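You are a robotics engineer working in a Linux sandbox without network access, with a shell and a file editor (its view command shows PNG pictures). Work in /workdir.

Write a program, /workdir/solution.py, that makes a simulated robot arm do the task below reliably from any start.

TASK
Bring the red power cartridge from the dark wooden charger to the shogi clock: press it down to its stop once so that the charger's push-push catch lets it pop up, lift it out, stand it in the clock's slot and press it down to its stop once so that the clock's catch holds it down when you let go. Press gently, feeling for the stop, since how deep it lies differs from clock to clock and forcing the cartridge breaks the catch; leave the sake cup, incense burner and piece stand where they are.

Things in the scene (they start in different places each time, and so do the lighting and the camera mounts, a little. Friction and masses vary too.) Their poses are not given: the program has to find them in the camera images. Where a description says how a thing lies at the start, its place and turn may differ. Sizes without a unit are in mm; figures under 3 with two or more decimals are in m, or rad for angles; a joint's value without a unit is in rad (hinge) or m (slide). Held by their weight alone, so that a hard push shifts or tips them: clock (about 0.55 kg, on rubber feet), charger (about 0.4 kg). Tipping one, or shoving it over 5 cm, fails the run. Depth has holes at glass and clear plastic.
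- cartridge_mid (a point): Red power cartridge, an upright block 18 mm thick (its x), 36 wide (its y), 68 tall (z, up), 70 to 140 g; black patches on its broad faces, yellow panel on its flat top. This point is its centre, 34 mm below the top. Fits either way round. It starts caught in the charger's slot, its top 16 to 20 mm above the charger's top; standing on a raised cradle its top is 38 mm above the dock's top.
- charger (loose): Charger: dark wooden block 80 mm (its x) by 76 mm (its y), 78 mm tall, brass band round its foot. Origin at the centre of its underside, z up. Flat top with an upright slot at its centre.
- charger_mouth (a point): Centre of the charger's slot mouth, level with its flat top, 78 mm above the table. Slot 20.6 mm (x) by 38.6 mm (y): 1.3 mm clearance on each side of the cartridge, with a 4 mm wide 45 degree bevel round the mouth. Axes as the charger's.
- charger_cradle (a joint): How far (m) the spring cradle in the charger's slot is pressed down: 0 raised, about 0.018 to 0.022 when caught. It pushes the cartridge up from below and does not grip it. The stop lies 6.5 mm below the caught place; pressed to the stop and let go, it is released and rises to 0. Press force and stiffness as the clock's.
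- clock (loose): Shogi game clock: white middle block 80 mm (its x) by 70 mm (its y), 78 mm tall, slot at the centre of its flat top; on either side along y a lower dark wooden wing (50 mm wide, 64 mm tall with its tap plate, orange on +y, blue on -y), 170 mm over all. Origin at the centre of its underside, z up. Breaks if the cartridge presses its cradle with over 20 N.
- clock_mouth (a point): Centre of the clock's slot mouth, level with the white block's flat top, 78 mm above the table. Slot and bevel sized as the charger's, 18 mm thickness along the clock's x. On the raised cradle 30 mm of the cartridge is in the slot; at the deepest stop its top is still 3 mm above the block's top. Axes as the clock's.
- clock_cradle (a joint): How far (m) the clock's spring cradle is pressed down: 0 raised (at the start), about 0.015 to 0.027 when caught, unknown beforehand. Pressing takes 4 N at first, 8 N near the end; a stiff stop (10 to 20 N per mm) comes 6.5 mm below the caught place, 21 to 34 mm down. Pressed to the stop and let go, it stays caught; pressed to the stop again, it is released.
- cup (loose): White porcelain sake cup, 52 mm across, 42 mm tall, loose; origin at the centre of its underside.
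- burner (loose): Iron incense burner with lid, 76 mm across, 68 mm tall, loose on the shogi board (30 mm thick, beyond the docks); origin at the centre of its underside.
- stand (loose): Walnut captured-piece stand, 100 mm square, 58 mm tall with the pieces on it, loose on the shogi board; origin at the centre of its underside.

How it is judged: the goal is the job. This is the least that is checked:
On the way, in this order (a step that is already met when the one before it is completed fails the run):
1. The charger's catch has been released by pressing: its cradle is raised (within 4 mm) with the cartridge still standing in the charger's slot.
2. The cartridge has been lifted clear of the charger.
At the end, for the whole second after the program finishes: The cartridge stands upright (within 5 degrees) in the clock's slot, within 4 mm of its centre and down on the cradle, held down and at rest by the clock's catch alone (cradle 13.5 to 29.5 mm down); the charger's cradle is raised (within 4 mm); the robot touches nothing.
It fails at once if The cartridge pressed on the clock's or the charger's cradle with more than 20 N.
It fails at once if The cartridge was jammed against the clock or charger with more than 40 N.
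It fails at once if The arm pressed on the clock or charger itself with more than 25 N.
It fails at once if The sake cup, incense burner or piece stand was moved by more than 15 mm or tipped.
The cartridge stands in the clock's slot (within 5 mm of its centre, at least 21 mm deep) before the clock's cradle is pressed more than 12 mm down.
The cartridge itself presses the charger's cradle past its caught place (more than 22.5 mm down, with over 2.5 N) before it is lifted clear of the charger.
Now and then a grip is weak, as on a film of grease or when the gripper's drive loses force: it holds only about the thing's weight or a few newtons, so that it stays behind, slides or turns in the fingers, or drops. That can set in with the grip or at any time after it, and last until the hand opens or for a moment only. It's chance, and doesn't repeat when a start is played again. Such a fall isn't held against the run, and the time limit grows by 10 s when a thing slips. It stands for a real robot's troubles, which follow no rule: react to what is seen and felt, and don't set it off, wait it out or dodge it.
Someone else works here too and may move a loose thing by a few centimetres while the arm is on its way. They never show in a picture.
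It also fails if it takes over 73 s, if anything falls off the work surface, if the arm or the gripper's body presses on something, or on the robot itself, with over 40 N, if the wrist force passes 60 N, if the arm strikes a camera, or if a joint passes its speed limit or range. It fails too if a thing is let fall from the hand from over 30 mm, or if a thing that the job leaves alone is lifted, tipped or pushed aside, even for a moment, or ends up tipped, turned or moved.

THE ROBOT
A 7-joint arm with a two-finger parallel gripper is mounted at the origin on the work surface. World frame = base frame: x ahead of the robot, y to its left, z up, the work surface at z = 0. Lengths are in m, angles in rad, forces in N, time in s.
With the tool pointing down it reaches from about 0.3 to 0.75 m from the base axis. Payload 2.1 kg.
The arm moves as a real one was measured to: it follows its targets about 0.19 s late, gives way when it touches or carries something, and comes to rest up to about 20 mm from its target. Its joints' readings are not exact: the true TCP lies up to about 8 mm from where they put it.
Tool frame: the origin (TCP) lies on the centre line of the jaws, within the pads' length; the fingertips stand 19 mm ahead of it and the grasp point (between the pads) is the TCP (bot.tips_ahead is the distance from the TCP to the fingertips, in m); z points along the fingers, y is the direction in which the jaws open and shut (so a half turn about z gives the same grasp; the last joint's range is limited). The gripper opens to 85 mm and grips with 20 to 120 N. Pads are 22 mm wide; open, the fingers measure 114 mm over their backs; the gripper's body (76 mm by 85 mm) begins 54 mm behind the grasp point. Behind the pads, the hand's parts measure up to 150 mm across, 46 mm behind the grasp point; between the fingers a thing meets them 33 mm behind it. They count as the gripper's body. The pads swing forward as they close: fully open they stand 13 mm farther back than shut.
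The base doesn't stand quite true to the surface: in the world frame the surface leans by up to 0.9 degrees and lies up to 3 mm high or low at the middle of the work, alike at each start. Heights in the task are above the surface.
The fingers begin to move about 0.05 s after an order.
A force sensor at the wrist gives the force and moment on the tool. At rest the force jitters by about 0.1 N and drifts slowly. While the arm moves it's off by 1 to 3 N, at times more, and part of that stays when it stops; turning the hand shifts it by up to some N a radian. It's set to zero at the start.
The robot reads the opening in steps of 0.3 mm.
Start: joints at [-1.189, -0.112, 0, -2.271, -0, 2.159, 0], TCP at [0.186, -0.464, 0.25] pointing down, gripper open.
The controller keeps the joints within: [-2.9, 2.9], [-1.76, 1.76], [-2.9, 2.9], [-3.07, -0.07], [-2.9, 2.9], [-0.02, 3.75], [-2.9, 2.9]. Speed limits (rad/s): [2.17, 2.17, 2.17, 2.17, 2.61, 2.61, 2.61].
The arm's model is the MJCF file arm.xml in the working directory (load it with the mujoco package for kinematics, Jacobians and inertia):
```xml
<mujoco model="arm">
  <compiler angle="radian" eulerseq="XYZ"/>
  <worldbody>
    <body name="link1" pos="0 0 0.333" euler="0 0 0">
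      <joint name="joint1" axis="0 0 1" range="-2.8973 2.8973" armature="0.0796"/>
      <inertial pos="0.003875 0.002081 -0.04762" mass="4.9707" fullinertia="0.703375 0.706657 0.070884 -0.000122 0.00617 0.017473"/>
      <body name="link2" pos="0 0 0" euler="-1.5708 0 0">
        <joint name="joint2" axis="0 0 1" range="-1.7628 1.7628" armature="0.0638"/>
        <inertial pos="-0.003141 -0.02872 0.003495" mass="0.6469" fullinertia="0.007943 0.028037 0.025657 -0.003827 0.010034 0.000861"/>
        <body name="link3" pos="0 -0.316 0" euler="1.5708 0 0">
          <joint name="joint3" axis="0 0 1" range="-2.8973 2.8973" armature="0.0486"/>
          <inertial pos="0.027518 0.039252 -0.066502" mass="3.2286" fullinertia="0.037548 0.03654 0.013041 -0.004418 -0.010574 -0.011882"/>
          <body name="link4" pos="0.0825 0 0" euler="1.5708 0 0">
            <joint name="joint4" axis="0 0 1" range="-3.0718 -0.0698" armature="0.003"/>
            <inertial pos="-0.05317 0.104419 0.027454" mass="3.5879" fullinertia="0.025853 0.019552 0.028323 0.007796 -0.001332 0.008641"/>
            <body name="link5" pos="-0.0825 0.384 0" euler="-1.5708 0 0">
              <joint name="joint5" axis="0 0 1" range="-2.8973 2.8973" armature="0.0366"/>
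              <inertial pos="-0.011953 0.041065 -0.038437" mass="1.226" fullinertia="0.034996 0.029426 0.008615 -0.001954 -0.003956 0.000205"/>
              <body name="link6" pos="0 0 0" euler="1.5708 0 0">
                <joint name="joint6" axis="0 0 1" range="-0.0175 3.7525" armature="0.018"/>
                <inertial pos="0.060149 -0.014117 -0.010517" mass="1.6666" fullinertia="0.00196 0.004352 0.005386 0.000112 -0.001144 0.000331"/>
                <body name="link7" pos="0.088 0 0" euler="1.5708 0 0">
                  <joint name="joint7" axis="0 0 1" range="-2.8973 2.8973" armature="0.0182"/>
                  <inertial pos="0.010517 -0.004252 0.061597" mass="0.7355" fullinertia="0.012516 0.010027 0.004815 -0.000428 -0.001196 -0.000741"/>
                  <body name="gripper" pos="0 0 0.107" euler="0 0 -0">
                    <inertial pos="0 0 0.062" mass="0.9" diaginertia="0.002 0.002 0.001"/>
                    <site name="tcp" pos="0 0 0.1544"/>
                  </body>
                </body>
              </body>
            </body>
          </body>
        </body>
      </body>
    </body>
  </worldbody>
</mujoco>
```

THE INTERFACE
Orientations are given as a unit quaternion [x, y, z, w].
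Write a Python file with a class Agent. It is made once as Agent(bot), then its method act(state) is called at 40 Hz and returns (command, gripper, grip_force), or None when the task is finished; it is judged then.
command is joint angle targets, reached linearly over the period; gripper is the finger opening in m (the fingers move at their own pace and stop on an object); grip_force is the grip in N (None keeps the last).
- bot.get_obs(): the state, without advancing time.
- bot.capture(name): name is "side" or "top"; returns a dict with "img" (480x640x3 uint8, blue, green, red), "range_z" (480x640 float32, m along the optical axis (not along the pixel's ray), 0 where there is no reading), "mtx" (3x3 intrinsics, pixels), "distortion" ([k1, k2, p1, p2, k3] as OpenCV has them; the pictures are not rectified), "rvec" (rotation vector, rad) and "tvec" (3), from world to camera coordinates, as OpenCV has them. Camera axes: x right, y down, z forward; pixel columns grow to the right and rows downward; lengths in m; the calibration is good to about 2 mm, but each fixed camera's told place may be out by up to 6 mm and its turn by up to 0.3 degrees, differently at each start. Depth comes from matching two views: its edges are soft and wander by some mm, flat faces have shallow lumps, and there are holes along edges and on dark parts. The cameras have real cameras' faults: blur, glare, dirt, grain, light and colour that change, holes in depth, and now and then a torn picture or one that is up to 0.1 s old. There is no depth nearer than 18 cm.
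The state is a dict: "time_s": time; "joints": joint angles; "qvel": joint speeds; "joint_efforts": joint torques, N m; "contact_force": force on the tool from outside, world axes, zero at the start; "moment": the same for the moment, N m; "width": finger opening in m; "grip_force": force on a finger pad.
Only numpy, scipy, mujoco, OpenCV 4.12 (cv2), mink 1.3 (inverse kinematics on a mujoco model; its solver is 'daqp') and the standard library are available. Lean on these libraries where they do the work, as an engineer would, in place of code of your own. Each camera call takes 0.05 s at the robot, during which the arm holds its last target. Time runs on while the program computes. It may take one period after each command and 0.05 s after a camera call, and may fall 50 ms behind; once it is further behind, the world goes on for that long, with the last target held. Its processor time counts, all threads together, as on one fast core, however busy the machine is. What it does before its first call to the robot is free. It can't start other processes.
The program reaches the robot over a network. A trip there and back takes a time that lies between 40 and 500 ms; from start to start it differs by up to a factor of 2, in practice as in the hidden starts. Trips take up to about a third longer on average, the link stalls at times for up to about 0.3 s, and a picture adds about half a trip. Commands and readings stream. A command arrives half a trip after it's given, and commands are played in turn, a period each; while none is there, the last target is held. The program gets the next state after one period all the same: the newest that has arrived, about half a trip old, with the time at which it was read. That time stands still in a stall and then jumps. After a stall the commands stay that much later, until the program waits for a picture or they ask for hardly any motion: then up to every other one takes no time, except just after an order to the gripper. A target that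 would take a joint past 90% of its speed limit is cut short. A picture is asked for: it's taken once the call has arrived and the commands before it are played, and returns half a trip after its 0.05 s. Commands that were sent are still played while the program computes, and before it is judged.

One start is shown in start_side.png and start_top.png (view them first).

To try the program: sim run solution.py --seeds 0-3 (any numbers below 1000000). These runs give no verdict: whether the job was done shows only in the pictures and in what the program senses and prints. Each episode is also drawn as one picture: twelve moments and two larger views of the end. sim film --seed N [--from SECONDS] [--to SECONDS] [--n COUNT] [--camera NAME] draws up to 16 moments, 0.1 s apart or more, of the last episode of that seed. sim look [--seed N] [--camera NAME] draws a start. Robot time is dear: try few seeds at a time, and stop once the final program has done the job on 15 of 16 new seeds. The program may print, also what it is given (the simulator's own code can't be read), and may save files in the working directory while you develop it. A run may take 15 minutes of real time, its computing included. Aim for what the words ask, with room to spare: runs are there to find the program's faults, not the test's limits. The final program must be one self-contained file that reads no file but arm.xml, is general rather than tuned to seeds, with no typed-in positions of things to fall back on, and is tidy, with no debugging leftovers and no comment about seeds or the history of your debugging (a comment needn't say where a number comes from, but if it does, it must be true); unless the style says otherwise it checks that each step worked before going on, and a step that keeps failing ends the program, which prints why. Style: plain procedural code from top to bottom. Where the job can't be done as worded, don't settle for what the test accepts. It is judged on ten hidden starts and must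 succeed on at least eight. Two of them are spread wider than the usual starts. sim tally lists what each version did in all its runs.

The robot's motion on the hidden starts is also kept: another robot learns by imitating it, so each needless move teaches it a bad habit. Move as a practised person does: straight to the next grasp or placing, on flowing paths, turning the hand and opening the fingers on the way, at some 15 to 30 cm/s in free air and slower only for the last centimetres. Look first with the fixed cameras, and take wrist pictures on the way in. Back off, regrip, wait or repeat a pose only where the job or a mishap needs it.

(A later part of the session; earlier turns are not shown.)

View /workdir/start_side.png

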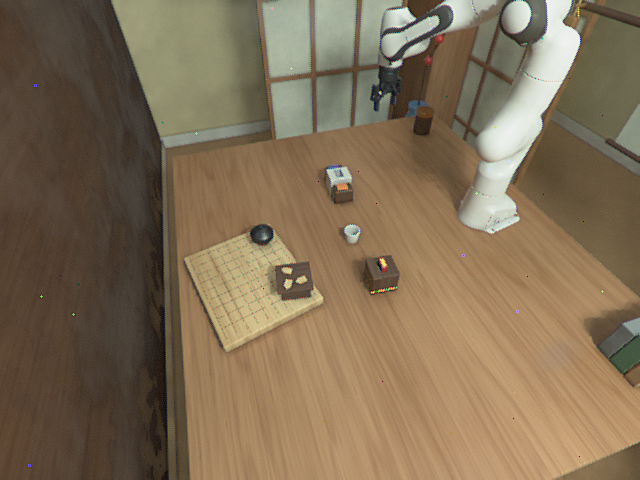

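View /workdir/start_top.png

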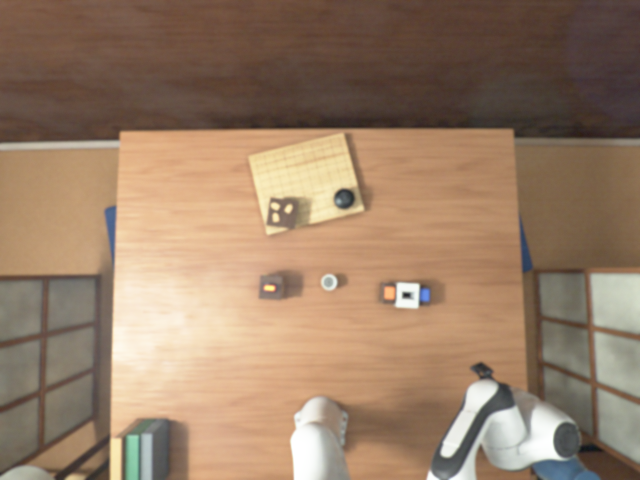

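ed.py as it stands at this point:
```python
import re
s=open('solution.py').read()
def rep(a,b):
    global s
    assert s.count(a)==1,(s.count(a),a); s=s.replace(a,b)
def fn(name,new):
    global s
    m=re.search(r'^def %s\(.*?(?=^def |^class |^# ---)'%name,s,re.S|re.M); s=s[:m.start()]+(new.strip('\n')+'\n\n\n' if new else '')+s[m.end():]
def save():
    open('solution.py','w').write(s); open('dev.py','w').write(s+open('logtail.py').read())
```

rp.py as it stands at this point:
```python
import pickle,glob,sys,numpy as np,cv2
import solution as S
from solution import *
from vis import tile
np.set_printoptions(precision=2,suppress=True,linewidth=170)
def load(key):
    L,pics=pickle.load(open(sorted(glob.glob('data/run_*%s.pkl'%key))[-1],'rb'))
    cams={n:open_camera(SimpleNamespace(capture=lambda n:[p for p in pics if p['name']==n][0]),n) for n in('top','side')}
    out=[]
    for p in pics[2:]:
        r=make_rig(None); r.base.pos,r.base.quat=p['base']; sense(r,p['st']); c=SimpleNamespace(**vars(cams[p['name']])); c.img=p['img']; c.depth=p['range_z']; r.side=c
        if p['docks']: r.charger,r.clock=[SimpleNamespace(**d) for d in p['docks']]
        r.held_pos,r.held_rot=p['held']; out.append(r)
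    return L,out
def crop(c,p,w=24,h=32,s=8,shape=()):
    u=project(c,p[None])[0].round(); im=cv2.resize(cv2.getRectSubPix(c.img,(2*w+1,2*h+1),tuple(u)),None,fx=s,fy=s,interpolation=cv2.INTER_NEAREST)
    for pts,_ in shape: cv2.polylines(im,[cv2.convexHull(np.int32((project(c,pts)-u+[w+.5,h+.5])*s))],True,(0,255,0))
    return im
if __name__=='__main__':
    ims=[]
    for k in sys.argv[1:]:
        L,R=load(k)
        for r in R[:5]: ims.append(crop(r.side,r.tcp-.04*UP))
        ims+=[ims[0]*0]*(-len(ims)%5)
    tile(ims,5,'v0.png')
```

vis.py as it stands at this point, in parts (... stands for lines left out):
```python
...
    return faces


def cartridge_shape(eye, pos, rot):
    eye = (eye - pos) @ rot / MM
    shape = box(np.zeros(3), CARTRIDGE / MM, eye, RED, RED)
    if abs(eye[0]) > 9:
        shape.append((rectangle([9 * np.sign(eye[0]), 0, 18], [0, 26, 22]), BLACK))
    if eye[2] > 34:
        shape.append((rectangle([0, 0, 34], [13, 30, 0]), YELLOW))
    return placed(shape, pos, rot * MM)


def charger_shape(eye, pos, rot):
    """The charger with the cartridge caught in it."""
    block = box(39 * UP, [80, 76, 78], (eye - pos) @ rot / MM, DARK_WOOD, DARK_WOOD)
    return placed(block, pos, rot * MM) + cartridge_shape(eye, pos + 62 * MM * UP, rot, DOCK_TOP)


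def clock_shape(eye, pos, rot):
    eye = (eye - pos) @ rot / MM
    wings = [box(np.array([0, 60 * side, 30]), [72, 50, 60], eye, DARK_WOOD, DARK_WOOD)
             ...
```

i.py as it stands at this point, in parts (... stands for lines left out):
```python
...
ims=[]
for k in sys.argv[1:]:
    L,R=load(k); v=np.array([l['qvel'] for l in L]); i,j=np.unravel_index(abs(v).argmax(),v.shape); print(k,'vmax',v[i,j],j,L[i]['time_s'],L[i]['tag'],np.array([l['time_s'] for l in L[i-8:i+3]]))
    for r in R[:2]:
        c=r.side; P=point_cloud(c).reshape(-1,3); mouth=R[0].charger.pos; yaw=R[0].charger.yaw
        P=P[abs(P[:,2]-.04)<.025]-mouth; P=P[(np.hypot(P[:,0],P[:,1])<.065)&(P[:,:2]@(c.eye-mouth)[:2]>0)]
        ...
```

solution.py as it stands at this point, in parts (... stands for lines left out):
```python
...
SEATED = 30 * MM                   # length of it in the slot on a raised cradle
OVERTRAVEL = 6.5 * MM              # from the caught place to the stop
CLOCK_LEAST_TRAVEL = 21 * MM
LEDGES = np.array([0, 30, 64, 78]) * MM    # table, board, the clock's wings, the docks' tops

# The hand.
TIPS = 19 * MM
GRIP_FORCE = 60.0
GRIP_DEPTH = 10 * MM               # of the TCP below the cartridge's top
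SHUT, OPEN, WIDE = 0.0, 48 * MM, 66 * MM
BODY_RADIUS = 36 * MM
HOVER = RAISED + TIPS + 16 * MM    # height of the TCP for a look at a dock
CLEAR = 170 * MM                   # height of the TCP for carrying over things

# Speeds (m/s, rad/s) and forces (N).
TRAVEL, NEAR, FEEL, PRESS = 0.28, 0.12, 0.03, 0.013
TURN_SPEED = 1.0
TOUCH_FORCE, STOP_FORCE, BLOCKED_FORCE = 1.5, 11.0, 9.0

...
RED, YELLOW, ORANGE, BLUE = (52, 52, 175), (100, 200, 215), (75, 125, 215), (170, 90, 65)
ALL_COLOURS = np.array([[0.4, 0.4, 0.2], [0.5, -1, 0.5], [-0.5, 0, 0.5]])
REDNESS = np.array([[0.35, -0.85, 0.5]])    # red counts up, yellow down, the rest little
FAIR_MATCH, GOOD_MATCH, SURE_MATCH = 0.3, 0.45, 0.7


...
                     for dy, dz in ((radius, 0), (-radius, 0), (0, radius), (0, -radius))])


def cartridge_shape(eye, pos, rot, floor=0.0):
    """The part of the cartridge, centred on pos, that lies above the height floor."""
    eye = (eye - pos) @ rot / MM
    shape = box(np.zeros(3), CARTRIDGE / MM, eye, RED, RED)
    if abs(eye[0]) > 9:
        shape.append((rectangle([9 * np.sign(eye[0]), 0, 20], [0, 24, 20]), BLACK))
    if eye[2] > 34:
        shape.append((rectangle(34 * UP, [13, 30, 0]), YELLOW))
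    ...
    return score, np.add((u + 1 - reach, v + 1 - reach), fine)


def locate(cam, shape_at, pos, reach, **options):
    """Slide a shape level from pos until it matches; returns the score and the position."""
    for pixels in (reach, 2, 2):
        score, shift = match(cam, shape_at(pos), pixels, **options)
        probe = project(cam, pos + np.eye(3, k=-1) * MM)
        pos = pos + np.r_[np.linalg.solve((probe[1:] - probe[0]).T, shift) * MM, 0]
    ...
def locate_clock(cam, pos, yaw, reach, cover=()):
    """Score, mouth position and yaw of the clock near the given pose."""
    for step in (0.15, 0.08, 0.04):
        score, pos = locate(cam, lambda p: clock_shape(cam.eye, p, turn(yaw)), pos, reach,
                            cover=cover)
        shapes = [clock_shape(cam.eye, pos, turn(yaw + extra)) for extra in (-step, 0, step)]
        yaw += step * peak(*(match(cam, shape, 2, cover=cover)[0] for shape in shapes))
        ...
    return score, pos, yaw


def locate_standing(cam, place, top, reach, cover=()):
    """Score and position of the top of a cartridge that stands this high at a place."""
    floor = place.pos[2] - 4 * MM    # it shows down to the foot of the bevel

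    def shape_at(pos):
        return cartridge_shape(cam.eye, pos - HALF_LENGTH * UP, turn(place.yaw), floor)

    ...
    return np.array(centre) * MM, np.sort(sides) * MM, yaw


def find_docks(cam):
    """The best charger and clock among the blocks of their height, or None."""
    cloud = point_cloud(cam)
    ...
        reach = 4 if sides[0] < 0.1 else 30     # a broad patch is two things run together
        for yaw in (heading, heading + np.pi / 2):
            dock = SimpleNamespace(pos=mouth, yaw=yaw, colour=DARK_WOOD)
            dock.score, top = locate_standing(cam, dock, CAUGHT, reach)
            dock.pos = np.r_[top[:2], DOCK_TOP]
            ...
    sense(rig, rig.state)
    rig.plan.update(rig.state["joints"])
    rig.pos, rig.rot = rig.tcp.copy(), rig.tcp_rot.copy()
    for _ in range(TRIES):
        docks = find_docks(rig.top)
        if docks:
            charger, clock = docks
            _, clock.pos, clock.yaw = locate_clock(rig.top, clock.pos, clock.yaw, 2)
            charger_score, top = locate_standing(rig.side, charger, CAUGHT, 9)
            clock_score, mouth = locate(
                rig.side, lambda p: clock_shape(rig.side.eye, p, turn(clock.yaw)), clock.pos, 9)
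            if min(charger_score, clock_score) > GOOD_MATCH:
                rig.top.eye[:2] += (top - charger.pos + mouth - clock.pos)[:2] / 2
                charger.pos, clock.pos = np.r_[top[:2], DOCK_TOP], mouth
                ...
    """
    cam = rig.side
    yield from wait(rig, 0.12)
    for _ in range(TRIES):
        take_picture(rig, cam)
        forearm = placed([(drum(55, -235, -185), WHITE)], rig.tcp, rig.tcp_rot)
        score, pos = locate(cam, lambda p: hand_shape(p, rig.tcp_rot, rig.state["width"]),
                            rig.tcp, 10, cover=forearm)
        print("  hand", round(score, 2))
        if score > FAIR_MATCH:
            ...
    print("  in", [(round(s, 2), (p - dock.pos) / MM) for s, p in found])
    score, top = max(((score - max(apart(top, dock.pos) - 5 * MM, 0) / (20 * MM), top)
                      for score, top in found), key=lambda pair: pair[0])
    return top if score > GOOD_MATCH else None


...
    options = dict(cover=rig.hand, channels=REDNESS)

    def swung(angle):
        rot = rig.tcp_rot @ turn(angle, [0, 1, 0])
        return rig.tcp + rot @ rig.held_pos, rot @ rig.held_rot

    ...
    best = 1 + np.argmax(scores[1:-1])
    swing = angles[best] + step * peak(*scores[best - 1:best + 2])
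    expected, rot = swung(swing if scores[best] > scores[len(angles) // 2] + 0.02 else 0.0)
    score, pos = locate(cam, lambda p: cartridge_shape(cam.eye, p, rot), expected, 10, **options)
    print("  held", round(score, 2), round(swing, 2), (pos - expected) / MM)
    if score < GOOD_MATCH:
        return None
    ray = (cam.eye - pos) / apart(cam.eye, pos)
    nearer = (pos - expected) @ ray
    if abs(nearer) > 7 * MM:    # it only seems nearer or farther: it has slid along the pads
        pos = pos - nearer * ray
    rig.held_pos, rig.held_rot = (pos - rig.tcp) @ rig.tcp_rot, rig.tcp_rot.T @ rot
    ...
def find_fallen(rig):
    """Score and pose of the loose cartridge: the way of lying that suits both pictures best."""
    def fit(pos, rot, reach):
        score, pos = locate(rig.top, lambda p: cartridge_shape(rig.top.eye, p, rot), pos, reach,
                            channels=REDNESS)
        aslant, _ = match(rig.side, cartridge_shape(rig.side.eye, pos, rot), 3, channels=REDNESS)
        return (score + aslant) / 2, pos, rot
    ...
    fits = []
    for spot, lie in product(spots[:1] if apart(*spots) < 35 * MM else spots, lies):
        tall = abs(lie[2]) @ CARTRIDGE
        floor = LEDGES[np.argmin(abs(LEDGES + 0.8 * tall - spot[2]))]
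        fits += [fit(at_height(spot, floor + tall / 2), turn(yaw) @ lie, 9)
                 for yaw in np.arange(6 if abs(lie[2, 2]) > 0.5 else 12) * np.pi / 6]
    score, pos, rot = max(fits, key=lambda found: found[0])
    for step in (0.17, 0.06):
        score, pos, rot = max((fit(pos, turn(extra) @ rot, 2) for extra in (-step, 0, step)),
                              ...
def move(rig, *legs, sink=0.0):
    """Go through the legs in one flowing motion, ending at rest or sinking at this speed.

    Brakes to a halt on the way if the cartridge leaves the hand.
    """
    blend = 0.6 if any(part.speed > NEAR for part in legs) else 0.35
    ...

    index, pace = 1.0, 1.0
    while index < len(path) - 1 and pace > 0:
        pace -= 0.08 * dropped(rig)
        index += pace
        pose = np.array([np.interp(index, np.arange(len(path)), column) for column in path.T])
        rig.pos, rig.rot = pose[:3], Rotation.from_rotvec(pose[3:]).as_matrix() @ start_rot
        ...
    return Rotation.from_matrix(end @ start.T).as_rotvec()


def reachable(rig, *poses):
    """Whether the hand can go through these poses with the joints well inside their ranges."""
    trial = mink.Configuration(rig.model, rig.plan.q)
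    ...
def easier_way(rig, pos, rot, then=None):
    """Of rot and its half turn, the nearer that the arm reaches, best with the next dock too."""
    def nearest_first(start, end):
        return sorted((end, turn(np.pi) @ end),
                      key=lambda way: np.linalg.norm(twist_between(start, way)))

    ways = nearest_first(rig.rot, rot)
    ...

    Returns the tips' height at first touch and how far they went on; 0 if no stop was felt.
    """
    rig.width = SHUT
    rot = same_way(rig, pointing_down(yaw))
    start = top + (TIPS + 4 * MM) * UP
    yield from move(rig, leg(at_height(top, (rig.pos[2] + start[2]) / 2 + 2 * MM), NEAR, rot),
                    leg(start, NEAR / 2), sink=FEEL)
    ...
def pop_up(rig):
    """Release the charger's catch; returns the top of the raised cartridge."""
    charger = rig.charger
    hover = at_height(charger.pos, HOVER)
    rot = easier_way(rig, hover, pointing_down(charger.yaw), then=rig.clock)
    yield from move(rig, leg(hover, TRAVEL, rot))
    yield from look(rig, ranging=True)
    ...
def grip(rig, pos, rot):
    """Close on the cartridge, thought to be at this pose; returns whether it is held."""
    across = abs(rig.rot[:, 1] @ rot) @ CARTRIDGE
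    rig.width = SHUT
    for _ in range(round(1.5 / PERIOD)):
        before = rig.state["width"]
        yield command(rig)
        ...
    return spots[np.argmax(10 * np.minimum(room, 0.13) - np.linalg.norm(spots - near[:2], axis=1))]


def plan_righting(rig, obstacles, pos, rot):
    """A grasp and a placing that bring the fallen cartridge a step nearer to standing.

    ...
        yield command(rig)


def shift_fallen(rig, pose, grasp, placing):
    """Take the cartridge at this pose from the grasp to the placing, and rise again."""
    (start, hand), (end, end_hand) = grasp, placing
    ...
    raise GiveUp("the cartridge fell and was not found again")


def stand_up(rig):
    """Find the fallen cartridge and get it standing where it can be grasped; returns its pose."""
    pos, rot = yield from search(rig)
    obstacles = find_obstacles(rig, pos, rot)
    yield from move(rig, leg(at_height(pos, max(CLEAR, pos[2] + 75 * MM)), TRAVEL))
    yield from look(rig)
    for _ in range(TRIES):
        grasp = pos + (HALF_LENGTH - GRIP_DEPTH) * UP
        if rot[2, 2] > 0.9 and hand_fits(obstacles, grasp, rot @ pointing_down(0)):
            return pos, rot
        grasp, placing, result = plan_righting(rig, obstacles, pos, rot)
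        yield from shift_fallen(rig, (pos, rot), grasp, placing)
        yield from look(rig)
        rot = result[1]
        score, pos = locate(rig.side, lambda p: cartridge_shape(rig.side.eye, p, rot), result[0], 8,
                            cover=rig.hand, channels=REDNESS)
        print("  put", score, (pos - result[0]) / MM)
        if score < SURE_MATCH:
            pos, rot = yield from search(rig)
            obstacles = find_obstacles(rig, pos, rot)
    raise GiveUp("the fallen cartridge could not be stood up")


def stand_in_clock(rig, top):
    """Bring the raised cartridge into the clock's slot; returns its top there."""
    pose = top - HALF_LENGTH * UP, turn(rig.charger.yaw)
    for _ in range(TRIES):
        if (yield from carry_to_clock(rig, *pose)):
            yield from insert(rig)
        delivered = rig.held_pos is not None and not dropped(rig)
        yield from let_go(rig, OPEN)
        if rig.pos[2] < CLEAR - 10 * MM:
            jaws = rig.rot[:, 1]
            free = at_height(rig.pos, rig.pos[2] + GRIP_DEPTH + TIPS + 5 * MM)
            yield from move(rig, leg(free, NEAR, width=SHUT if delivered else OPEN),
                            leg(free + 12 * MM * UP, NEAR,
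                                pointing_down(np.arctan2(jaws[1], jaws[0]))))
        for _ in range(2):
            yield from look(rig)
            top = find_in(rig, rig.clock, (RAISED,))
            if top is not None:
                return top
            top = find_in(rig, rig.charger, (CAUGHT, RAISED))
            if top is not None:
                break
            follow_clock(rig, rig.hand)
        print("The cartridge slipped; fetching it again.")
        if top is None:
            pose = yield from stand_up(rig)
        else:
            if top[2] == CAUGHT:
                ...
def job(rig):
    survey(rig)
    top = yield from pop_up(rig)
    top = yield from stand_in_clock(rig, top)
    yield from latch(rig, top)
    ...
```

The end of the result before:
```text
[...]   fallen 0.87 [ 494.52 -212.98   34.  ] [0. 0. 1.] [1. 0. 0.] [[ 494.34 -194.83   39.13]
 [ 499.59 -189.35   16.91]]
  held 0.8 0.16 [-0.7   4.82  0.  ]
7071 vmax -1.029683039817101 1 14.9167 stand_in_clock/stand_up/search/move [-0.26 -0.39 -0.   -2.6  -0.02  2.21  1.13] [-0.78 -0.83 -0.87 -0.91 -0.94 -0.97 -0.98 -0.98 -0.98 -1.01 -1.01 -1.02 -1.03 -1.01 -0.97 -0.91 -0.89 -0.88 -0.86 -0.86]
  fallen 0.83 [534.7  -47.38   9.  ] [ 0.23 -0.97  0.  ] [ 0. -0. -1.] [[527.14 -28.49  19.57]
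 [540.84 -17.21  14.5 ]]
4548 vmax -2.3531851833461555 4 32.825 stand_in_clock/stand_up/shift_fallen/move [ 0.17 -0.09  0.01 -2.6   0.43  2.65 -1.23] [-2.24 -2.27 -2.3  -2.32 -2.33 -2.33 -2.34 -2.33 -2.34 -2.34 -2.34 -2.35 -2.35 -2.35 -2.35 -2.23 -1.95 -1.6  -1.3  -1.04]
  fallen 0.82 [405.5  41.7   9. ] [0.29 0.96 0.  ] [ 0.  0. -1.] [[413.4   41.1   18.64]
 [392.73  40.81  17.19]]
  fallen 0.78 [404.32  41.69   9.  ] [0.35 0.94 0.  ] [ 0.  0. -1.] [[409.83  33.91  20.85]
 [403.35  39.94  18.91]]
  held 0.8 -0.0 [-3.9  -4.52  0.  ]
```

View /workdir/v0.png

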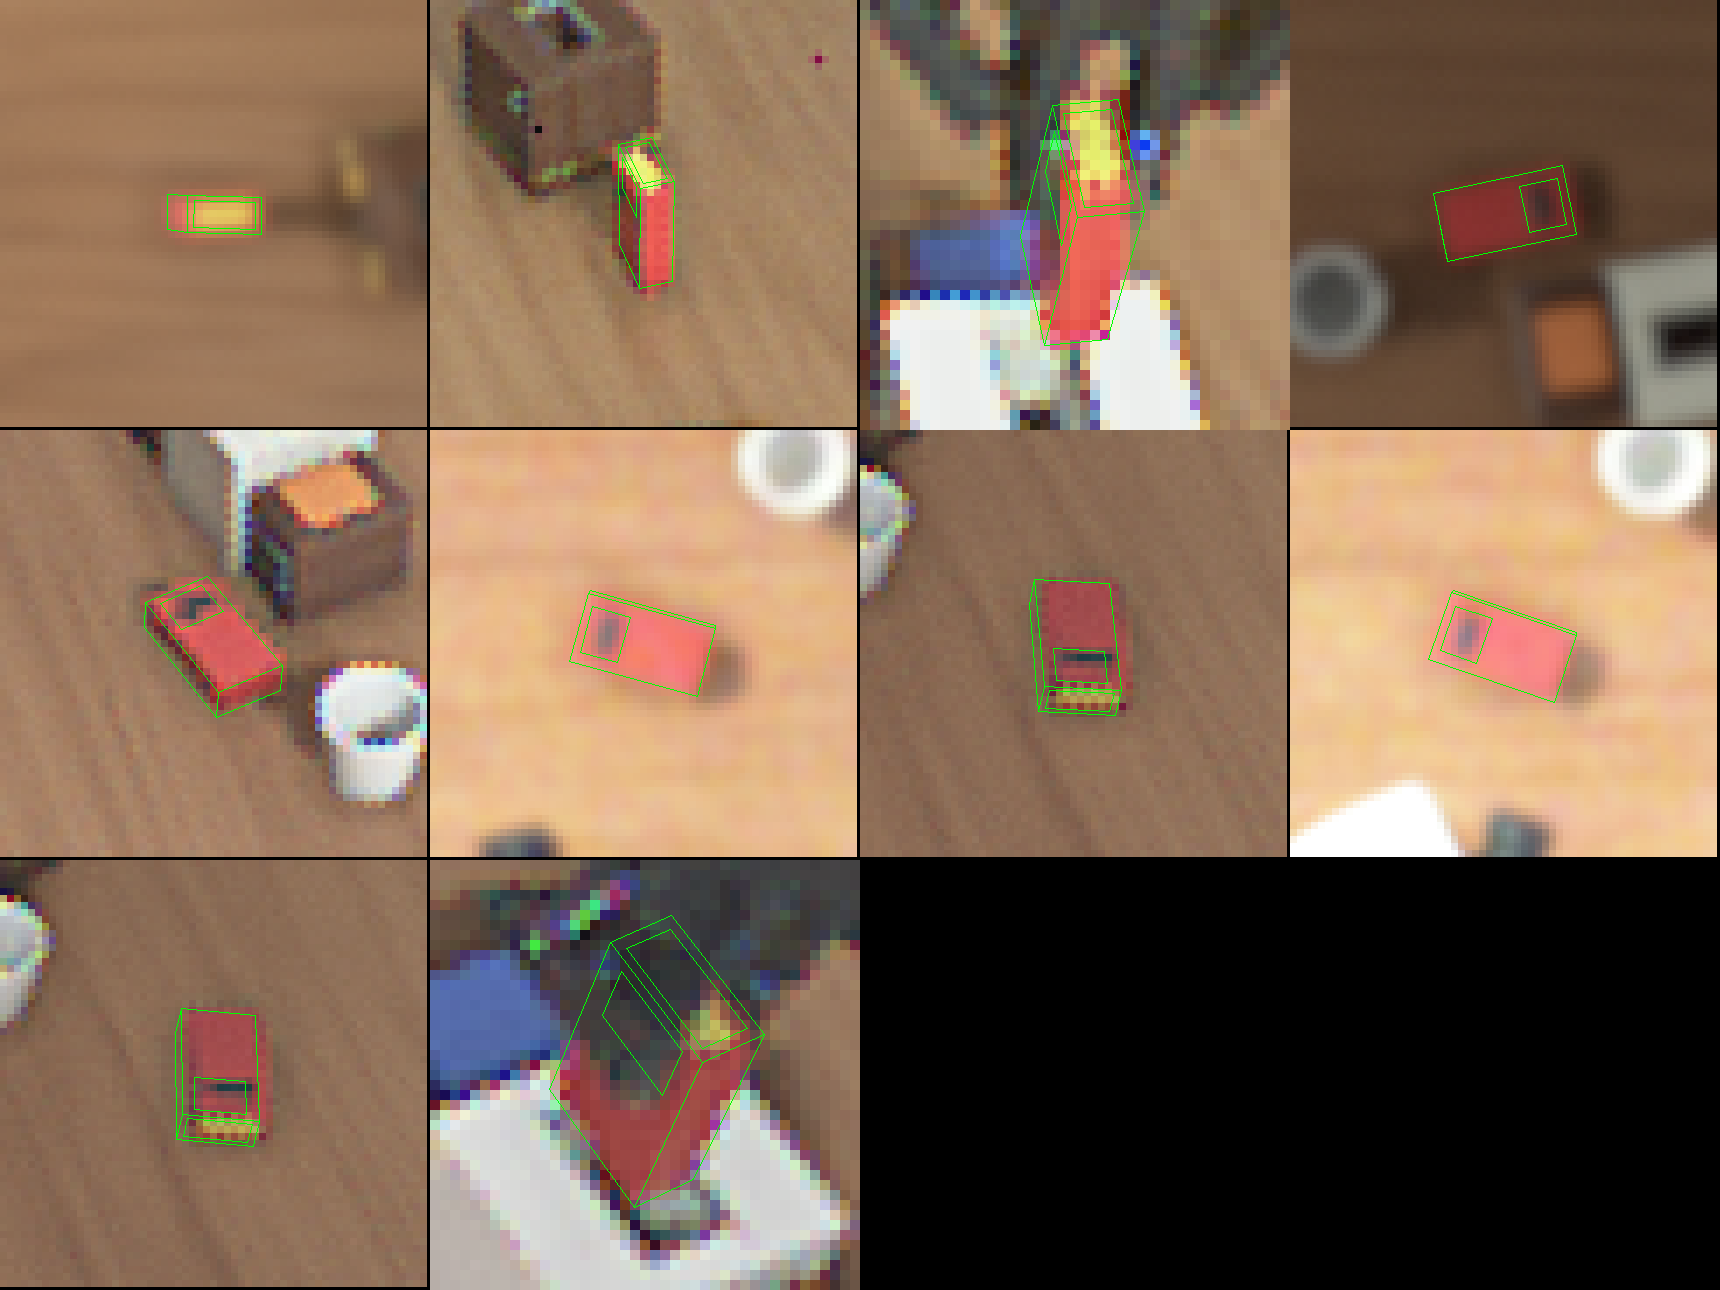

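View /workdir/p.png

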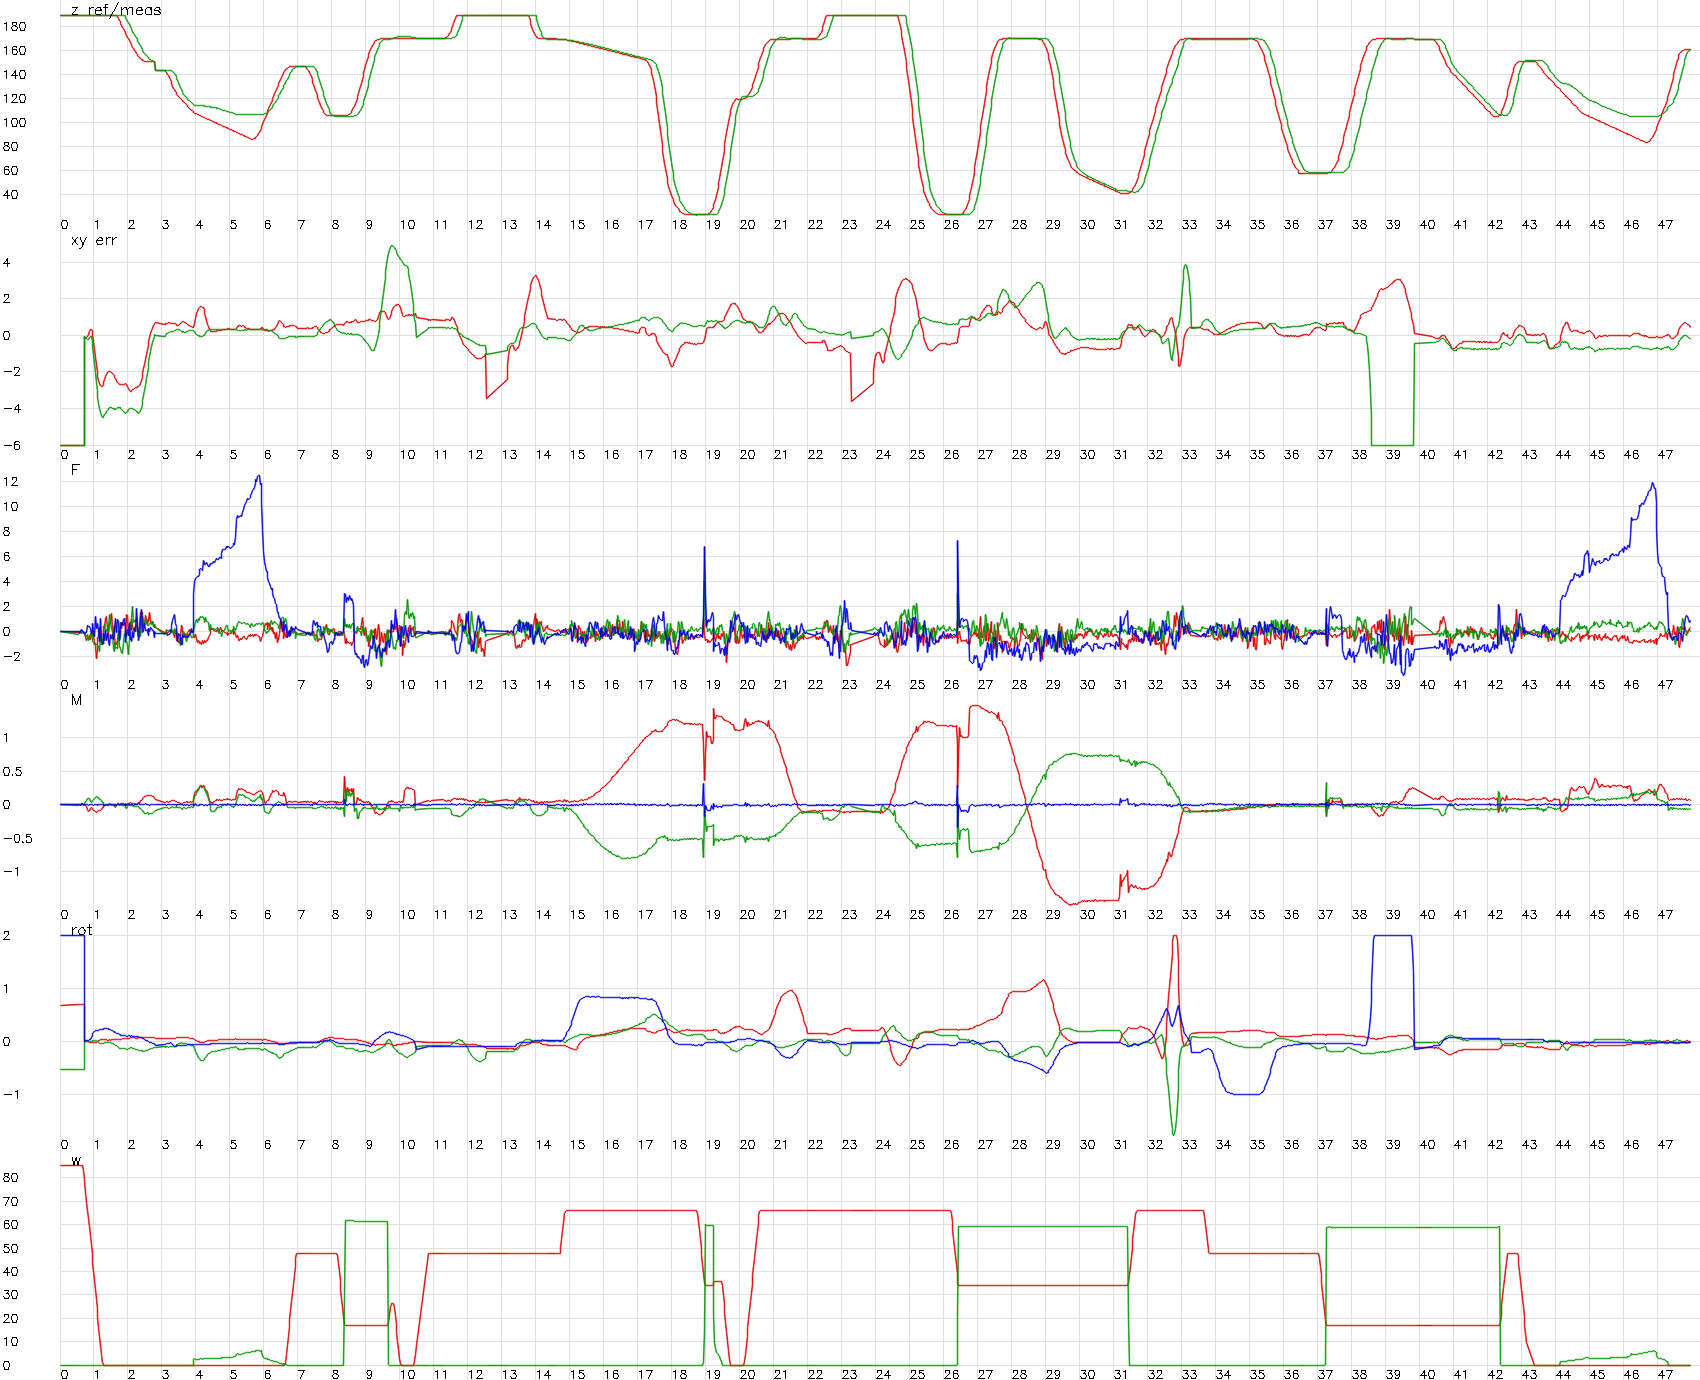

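```bash
cd /workdir; python - <<'E'
from ed import *
import ed
rep('[9 * np.sign(eye[0]), 0, 20], [0, 24, 20]','[9 * np.sign(eye[0]), 0, 17], [0, 20, 7]')
fn('find_docks','''
def find_docks(cam, thorough):
    """The charger and the clock among the blocks of their height, or None.

    A block of the right size gives its own heading. A thorough search tries every block at
    every heading, in case a dock has run together with its neighbour.
    """
    cloud = point_cloud(cam)
    x, y, z = cv2.split(cloud)
    raised = (z > 45 * MM) & (z < 125 * MM) & (x > 0.1) & (np.hypot(x, y) < 0.9)
    _, labels, stats, _ = cv2.connectedComponentsWithStats(np.uint8(raised))
    chargers, clocks = [], []
    for label in 1 + np.flatnonzero(stats[1:, cv2.CC_STAT_AREA] > 250):
        centre, sides, heading = footprint(cloud[labels == label])
        mouth = at_height(centre, DOCK_TOP)
        reach = 30 if thorough else 4
        if thorough or abs(sides / MM - [78, 82]).max() < 14:
            for yaw in heading + np.linspace(0, np.pi, 18 if thorough else 2, endpoint=False):
                dock = SimpleNamespace(pos=mouth, yaw=yaw, colour=DARK_WOOD)
                dock.score, top = locate_standing(cam, dock, CAUGHT, reach)
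                dock.pos = at_height(top, DOCK_TOP)
                if dock.score > GOOD_MATCH and stands_proud(cam, dock.pos):
                    chargers.append(dock)
        if thorough and sides[1] > 0.14 or abs(sides / MM - [80, 170]).max() < 16:
            for yaw in heading + np.linspace(0, 2 * np.pi, 24 if thorough else 2, endpoint=False):
                score, pos = locate(cam, clock_shape, mouth, turn(yaw), reach)
                if score > GOOD_MATCH:
                    clocks.append(SimpleNamespace(pos=pos, yaw=yaw, colour=WHITE, score=score))
    if not chargers or not clocks:
        return None
    return [max(docks, key=lambda dock: dock.score) for docks in (chargers, clocks)]
''')
rep('''    for _ in range(TRIES):
        docks = find_docks(rig.top)''','''    for attempt in range(TRIES):
        docks = find_docks(rig.top, thorough=attempt > 1)''')
# one signature for all shapes
rep('def locate(cam, shape_at, pos, reach, **options):','def locate(cam, shape_of, pos, rot, reach, **options):')
rep('match(cam, shape_at(pos), pixels','match(cam, shape_of(cam.eye, pos, rot), pixels')
rep('''locate(cam, lambda p: clock_shape(cam.eye, p, turn(yaw)), pos, reach,
                            cover=cover)''','locate(cam, clock_shape, pos, turn(yaw), reach, cover=cover)')
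rep('''locate(
                rig.side, lambda p: clock_shape(rig.side.eye, p, turn(clock.yaw)), clock.pos, 9)''','locate(rig.side, clock_shape, clock.pos, turn(clock.yaw), 9)')
fn('locate_standing','''
def locate_standing(cam, dock, height, reach, cover=()):
    """Score and position of the top of a cartridge that stands this high in the dock."""
    return locate(cam, docked_shape, at_height(dock.pos, height), turn(dock.yaw), reach,
                  ground=dock.colour, cover=cover, channels=REDNESS)
''')
fn('cartridge_shape','''
def cartridge_shape(eye, pos, rot):
    """The cartridge with its centre at pos."""
    eye = (eye - pos) @ rot / MM
    shape = box(np.zeros(3), CARTRIDGE / MM, eye, RED, RED)
    if abs(eye[0]) > 9:
        shape.append((rectangle([9 * np.sign(eye[0]), 0, 17], [0, 20, 7]), BLACK))
    if eye[2] > 34:
        shape.append((rectangle(34 * UP, PANEL), YELLOW))
    return placed(shape, pos, rot)


def docked_shape(eye, top, rot):
    """The cartridge with its top at this point, as far down as the foot of a slot's bevel."""
    return [(np.maximum(points, [-np.inf, -np.inf, DOCK_TOP - 4 * MM]), colour)
            for points, colour in cartridge_shape(eye, top - HALF_LENGTH * UP, rot)]
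''')
rep('''locate(cam, lambda p: hand_shape(p, rig.tcp_rot, rig.state["width"]),
                            rig.tcp, 10, cover=forearm)''','''locate(cam, lambda _, *pose: hand_shape(*pose, rig.state["width"]),
                            rig.tcp, rig.tcp_rot, 10, cover=forearm)''')
rep('locate(cam, lambda p: cartridge_shape(cam.eye, p, rot), expected, 10, **options)','locate(cam, cartridge_shape, expected, rot, 10, **options)')
rep('''locate(rig.top, lambda p: cartridge_shape(rig.top.eye, p, rot), pos, reach,
                            channels=REDNESS)''','locate(rig.top, cartridge_shape, pos, rot, reach, channels=REDNESS)')
rep('''        floor = LEDGES[np.argmin(abs(LEDGES + 0.8 * tall - spot[2]))]
        fits += [fit(at_height(spot, floor + tall / 2), turn(yaw) @ lie, 9)
                 for yaw in np.arange(6 if abs(lie[2, 2]) > 0.5 else 12) * np.pi / 6]
''','''        heights = [z for z in LEDGES + tall / 2 if abs(z - spot[2]) < tall / 2 + 8 * MM]
        yaws = np.arange(6 if abs(lie[2, 2]) > 0.5 else 12) * np.pi / 6
        fits += [fit(at_height(spot, z), turn(yaw) @ lie, 9) for z, yaw in product(heights, yaws)]
''')
rep("LEDGES = np.array([0, 30, 64, 78]) * MM    # table, board, the clock's wings, the docks' tops","LEDGES = np.array([0, 30, 48, 64, 78]) * MM    # table, board, cradle, clock's wing, dock's top")
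rep('if abs(nearer) > 7 * MM:    # it only seems nearer or farther: it has slid along the pads','if not -9 * MM < nearer < 6 * MM:    # it only seems so: it has slid along the pads')
rep('''        pace -= 0.08 * dropped(rig)
''','''        allowed = min(1.0, pace * JOINT_SPEED / max(abs(rig.speed).max(), 0.1))
        pace += -0.08 if dropped(rig) else np.clip(max(allowed, 0.2) - pace, -0.08, 0.04)
''')
rep('TURN_SPEED = 1.0','TURN_SPEED, JOINT_SPEED = 1.0, 1.3')
rep('    Brakes to a halt on the way if the cartridge leaves the hand.','    Slows down where a joint would race, and brakes to a halt if the cartridge leaves the hand.')
rep('SHUT, OPEN, WIDE = 0.0, 48 * MM, 66 * MM','SHUT, OPEN, WIDE = 0.0, 48 * MM, 85 * MM')
fn('hand_fits','''
def hand_fits(obstacles, pos, rot, width):
    """Whether the hand, opened this far, can come straight down to this pose."""
    gap = width / 2 / MM
    parts = [([15, gap + 14, 24], -2), ([24, gap + 35, 12], -36), ([24, 78, 25], -70),
             ([46, 46, 50], -100), ([58, 58, 75], -225)]
    for lift in (0, 30 * MM, 60 * MM):
        points = (obstacles - pos - lift * UP) @ rot / MM
        if sum((abs(points - z * UP) < half).all(axis=1).sum() for half, z in parts) > 2:
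            return False
    return True
''')
fn('plan_righting','''
def ways_to_hold():
    """Groups of holds on a fallen cartridge, the most useful group first.

    Held aslant by its top end, it is stood up by a quarter turn of the hand. Held otherwise, it
    is laid down in line with the arm, ready for that. A hold is the hand's rotation on the
    cartridge and place along it, and the hand's lean and possible headings at the placing.
    """
    for slant, along in ((0, 24), (45, 17), (90, 0), (135, -17), (90, 22), (90, -22)):
        lean, headings = (slant, range(0, 360, 45)) if slant < 90 else (slant - 90, (90, 270))
        yield [(pointing_down(quarter * np.pi / 2) @ turn(sign * np.radians(slant), JAW_AXIS),
                along * MM, sign * np.radians(lean), np.radians(headings))
               for sign, quarter in product((1, -1) if slant else (1,), range(4))]
    end_to_end = turn(np.pi / 2, [1, 0, 0])
    yield [(turn(quarter * np.pi / 2) @ hold, 0.0, 0.0, np.radians((0, 180)))
           for hold, quarter in product((end_to_end, end_to_end.T), range(4))]


def plan_righting(rig, obstacles, pos, rot):
    """A grasp and a placing that bring the fallen cartridge a step nearer to standing."""
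    spot = clear_spot(obstacles, pos)
    floor = pos[2] - abs(rot[2]) @ CARTRIDGE / 2
    for holds in ways_to_hold():
        plans = []
        for hold, along, lean, headings in holds:
            hand, grasp = rot @ hold, pos + along * rot[:, 2]
            grasp[2] = max(grasp[2], floor + abs(hand[2]) @ [PAD_WIDTH / 2, 0, TIPS] + 2 * MM)
            width = min(abs(hold[:, 1]) @ CARTRIDGE + 26 * MM, WIDE)
            if hand[2, 2] > -0.6 or not hand_fits(obstacles, grasp, hand, width):
                continue
            for heading in np.arctan2(spot[1], spot[0]) + headings:
                end_hand = pointing_down(heading) @ turn(lean, JAW_AXIS)
                end_rot = end_hand @ hold.T
                end_pos = at_height(spot, abs(end_rot[2]) @ CARTRIDGE / 2)
                plans.append(SimpleNamespace(
                    grasp=(grasp, hand), width=width, result=(end_pos, end_rot),
                    placing=(end_pos + end_rot @ rot.T @ (grasp - pos), end_hand),
                    effort=angle_between(rig.rot, hand) + angle_between(hand, end_hand)))
        for plan in sorted(plans, key=lambda plan: plan.effort):
            if (hand_fits(obstacles, *plan.placing, plan.width)
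                    and reachable(rig, plan.grasp, plan.placing)):
                print("  right", holds[0][1:3], plan.grasp[0] / MM, plan.placing[0] / MM)
                return plan
    raise GiveUp("the fallen cartridge lies where the hand cannot grasp it")
''')
rep('TIPS = 19 * MM\n','TIPS = 19 * MM                     # ahead of the TCP\nPAD_WIDTH = 22 * MM\nJAW_AXIS = np.array([0.0, 1.0, 0.0])\n')
rep('turn(angle, [0, 1, 0])','turn(angle, JAW_AXIS)')
rep('def reachable(','''def angle_between(start, end):
    return np.linalg.norm(twist_between(start, end))


def straightened(rot):
    """The hand pointing down again, with its jaws along the same heading."""
    return pointing_down(np.arctan2(rot[1, 1], rot[0, 1]))


def reachable(''')
rep('''sorted((end, turn(np.pi) @ end),
                      key=lambda way: np.linalg.norm(twist_between(start, way)))''','sorted((end, turn(np.pi) @ end), key=lambda way: angle_between(start, way))')
fn('shift_fallen','''
def shift_fallen(rig, pos, rot, plan):
    """Take the cartridge at this pose from the plan's grasp to its placing, and rise again."""
    (start, hand), (end, end_hand) = plan.grasp, plan.placing
    rig.width = plan.width
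    height = max(start[2] + 50 * MM, CLEAR)
    yield from move(rig, leg(at_height(start, height), TRAVEL, hand),
                    leg(start + 25 * MM * UP, HOIST), leg(start, NEAR / 2))
    if (yield from grip(rig, pos, rot)):
        yield from move(rig, leg(at_height(start, height), HOIST),
                        leg(at_height(end, height), TRAVEL, end_hand),
                        leg(end + 20 * MM * UP, HOIST), leg(end + 4 * MM * UP, FEEL), sink=PRESS)
        yield from set_down(rig, end[2] - 18 * MM)
    yield from let_go(rig, plan.width)
    free = rig.pos + 50 * MM * UP
    yield from move(rig, leg(free, NEAR),
                    leg(at_height(free, max(free[2], CLEAR)), HOIST, straightened(rig.rot)))
''')
rep('TRAVEL, NEAR, FEEL, PRESS = 0.28, 0.12, 0.03, 0.013','TRAVEL, HOIST, NEAR, FEEL, PRESS = 0.28, 0.2, 0.12, 0.03, 0.013')
fn('search','''
def draw_back(rig):
    """Take the arm out of the cameras' way and take a picture with each."""
    back = at_height(rig.pos * 0.3 / np.linalg.norm(rig.pos[:2]), 0.26)
    yield from move(rig, leg(back, TRAVEL))
    take_picture(rig, rig.top)
    take_picture(rig, rig.side)
    rig.hand = hand_shape(rig.tcp, rig.tcp_rot, rig.state["width"])


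def search(rig):
    """The fallen cartridge's pose, and the things round it."""
    for _ in range(TRIES):
        score, pos, rot = find_fallen(rig)
        if score > FAIR_MATCH:
            return pos, rot, find_obstacles(rig, pos, rot)
        take_picture(rig, rig.top)
        take_picture(rig, rig.side)
    raise GiveUp("the cartridge fell and was not found again")
''')
fn('stand_up','''
def stand_up(rig):
    """Find the fallen cartridge and get it standing where it can be grasped; returns its pose."""
    pos, rot, obstacles = search(rig)
    for _ in range(TRIES + 1):
        grasp = pos + (HALF_LENGTH - GRIP_DEPTH) * UP
        if rot[2, 2] > 0.9 and hand_fits(obstacles, grasp, rot @ pointing_down(0), OPEN):
            return pos, rot
        plan = plan_righting(rig, obstacles, pos, rot)
        yield from shift_fallen(rig, pos, rot, plan)
        yield from look(rig)
        pos, rot = plan.result
        score, pos = locate(rig.side, cartridge_shape, pos, rot, 6,
                            cover=rig.hand, channels=REDNESS)
        print("  put", score, (pos - plan.result[0]) / MM)
        if score < SURE_MATCH:
            yield from draw_back(rig)
            pos, rot, obstacles = search(rig)
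    raise GiveUp("the fallen cartridge could not be stood up")


def find_docked(rig):
    """The dock in which the side picture shows the cartridge, and its top; or None, None."""
    for dock, heights in ((rig.clock, (RAISED,)), (rig.charger, (CAUGHT, RAISED))):
        top = find_in(rig, dock, heights)
        if top is not None:
            return dock, top
    return None, None


def release_and_check(rig):
    """Open the hand, get clear and see in which dock, if any, the cartridge stands."""
    delivered = rig.held_pos is not None and not dropped(rig)
    yield from let_go(rig, OPEN)
    if rig.pos[2] < HOVER:
        free = rig.pos + (GRIP_DEPTH + TIPS + 5 * MM) * UP
        free[2] = max(free[2], RAISED + TIPS + 4 * MM)
        yield from move(rig, leg(free, NEAR, width=SHUT if delivered else OPEN),
                        leg(free + 12 * MM * UP, NEAR, straightened(rig.rot)))
    elif apart(rig.pos, rig.charger.pos) < 0.12:
        yield from move(rig, leg(at_height(rig.charger.pos, CLEAR), HOIST))
    yield from look(rig)
    dock, top = find_docked(rig)
    if dock is None:
        yield from draw_back(rig)
        follow_clock(rig, rig.hand)
        dock, top = find_docked(rig)
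    return dock, top
''')
fn('stand_in_clock','''
def stand_in_clock(rig, top):
    """Bring the raised cartridge into the clock's slot; returns its top there."""
    dock = rig.charger
    for _ in range(TRIES):
        if dock is None:
            pos, rot = yield from stand_up(rig)
        else:
            if top[2] == CAUGHT:
                top = yield from pop_up(rig)
            pos, rot = top - HALF_LENGTH * UP, turn(dock.yaw)
        if (yield from carry_to_clock(rig, pos, rot)):
            yield from insert(rig)
        dock, top = yield from release_and_check(rig)
        if dock is rig.clock:
            return top
        print("The cartridge slipped from the hand.")
    raise GiveUp("the cartridge keeps slipping from the hand")
''')
rep('''    hover = at_height(charger.pos, HOVER)
''','''    rig.width = SHUT
    hover = at_height(charger.pos, HOVER)
''')
rep('return top if score > GOOD_MATCH else None','return top if score > CLEAR_MATCH else None')
rep('FAIR_MATCH, GOOD_MATCH, SURE_MATCH = 0.3, 0.45, 0.7','FAIR_MATCH, GOOD_MATCH, CLEAR_MATCH, SURE_MATCH = 0.3, 0.45, 0.55, 0.7')
save()
E
cat > k.py <<'E'
from rp import *
import io,contextlib
D=[]
for k in '1069 2494 1982 2463 4541 0568 1263 4548'.split():
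    L,R=load(k)
    for r in R:
        if r.held_pos is not None or r in R[:2]:
            w=r.state['width']; fa=placed([(drum(55,-235,-185),WHITE)],r.tcp,r.tcp_rot); s,r.tcp=locate(r.side,lambda _,*p:hand_shape(*p,w),r.tcp,r.tcp_rot,10,cover=fa); r.hand=hand_shape(r.tcp,r.tcp_rot,w); r.z=CAUGHT if r is R[0] else RAISED; D.append(r)
for a,b in [(13,30),(13,26),(11,28),(11,26),(11,24),(9,26),(9,22)]:
    S.PANEL=[a,b,0]; sc=[];o=[]
    for r in D:
        if r.held_pos is None: sc.append(locate_standing(r.side,r.charger,r.z,4,r.hand)[0])
        else:
            f=io.StringIO()
            with contextlib.redirect_stdout(f): measure_hold(SimpleNamespace(**vars(r)))
            o.append([float(x) for x in f.getvalue().replace('[',' ').replace(']',' ').split()[1:5]])
    o=np.array(o); print(a,b,round(np.mean(sc),3),o[:,0].mean().round(3),o[:,1],o[:,3])
E
sed -i 's/or r in R\[:2\]/or r is R[0] or r is R[1]/' k.py; python k.py
```

```text
13 30 0.865 0.838 [ 0.03 -0.01 -0.08  0.01  0.01  0.02  0.16 -0.  ] [-3.94  1.75 -7.3   3.33 -4.63  0.41  4.75 -4.49]
13 26 0.862 0.836 [ 0.03  0.01 -0.08  0.02  0.03  0.04  0.18  0.  ] [-3.94  2.06 -7.32  3.6  -4.66  0.66  5.66 -4.46]
11 28 0.886 0.839 [ 0.03 -0.   -0.08  0.01  0.02  0.03  0.17  0.  ] [-3.94  1.69 -7.32  3.3  -4.65  0.71  5.36 -4.46]
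11 26 0.88 0.836 [ 0.03  0.01 -0.08  0.01  0.03  0.04  0.18  0.  ] [-3.94  1.87 -7.35  3.46 -4.62  0.95  5.72 -4.45]
11 24 0.866 0.836 [ 0.03  0.03 -0.08  0.03  0.03  0.04  0.19  0.  ] [-3.93  1.8  -7.34  3.74 -4.71  0.75  6.14 -4.43]
9 26 0.876 0.838 [ 0.03  0.01 -0.08  0.01  0.03  0.04  0.18  0.  ] [-3.93  1.59 -7.34  3.5  -4.62  0.93  5.86 -4.45]
9 22 0.845 0.832 [ 0.03  0.03 -0.08  0.04  0.17  0.04  0.19  0.  ] [-3.93  1.72 -7.37  3.75 -4.75  0.96  6.21 -4.43]
```

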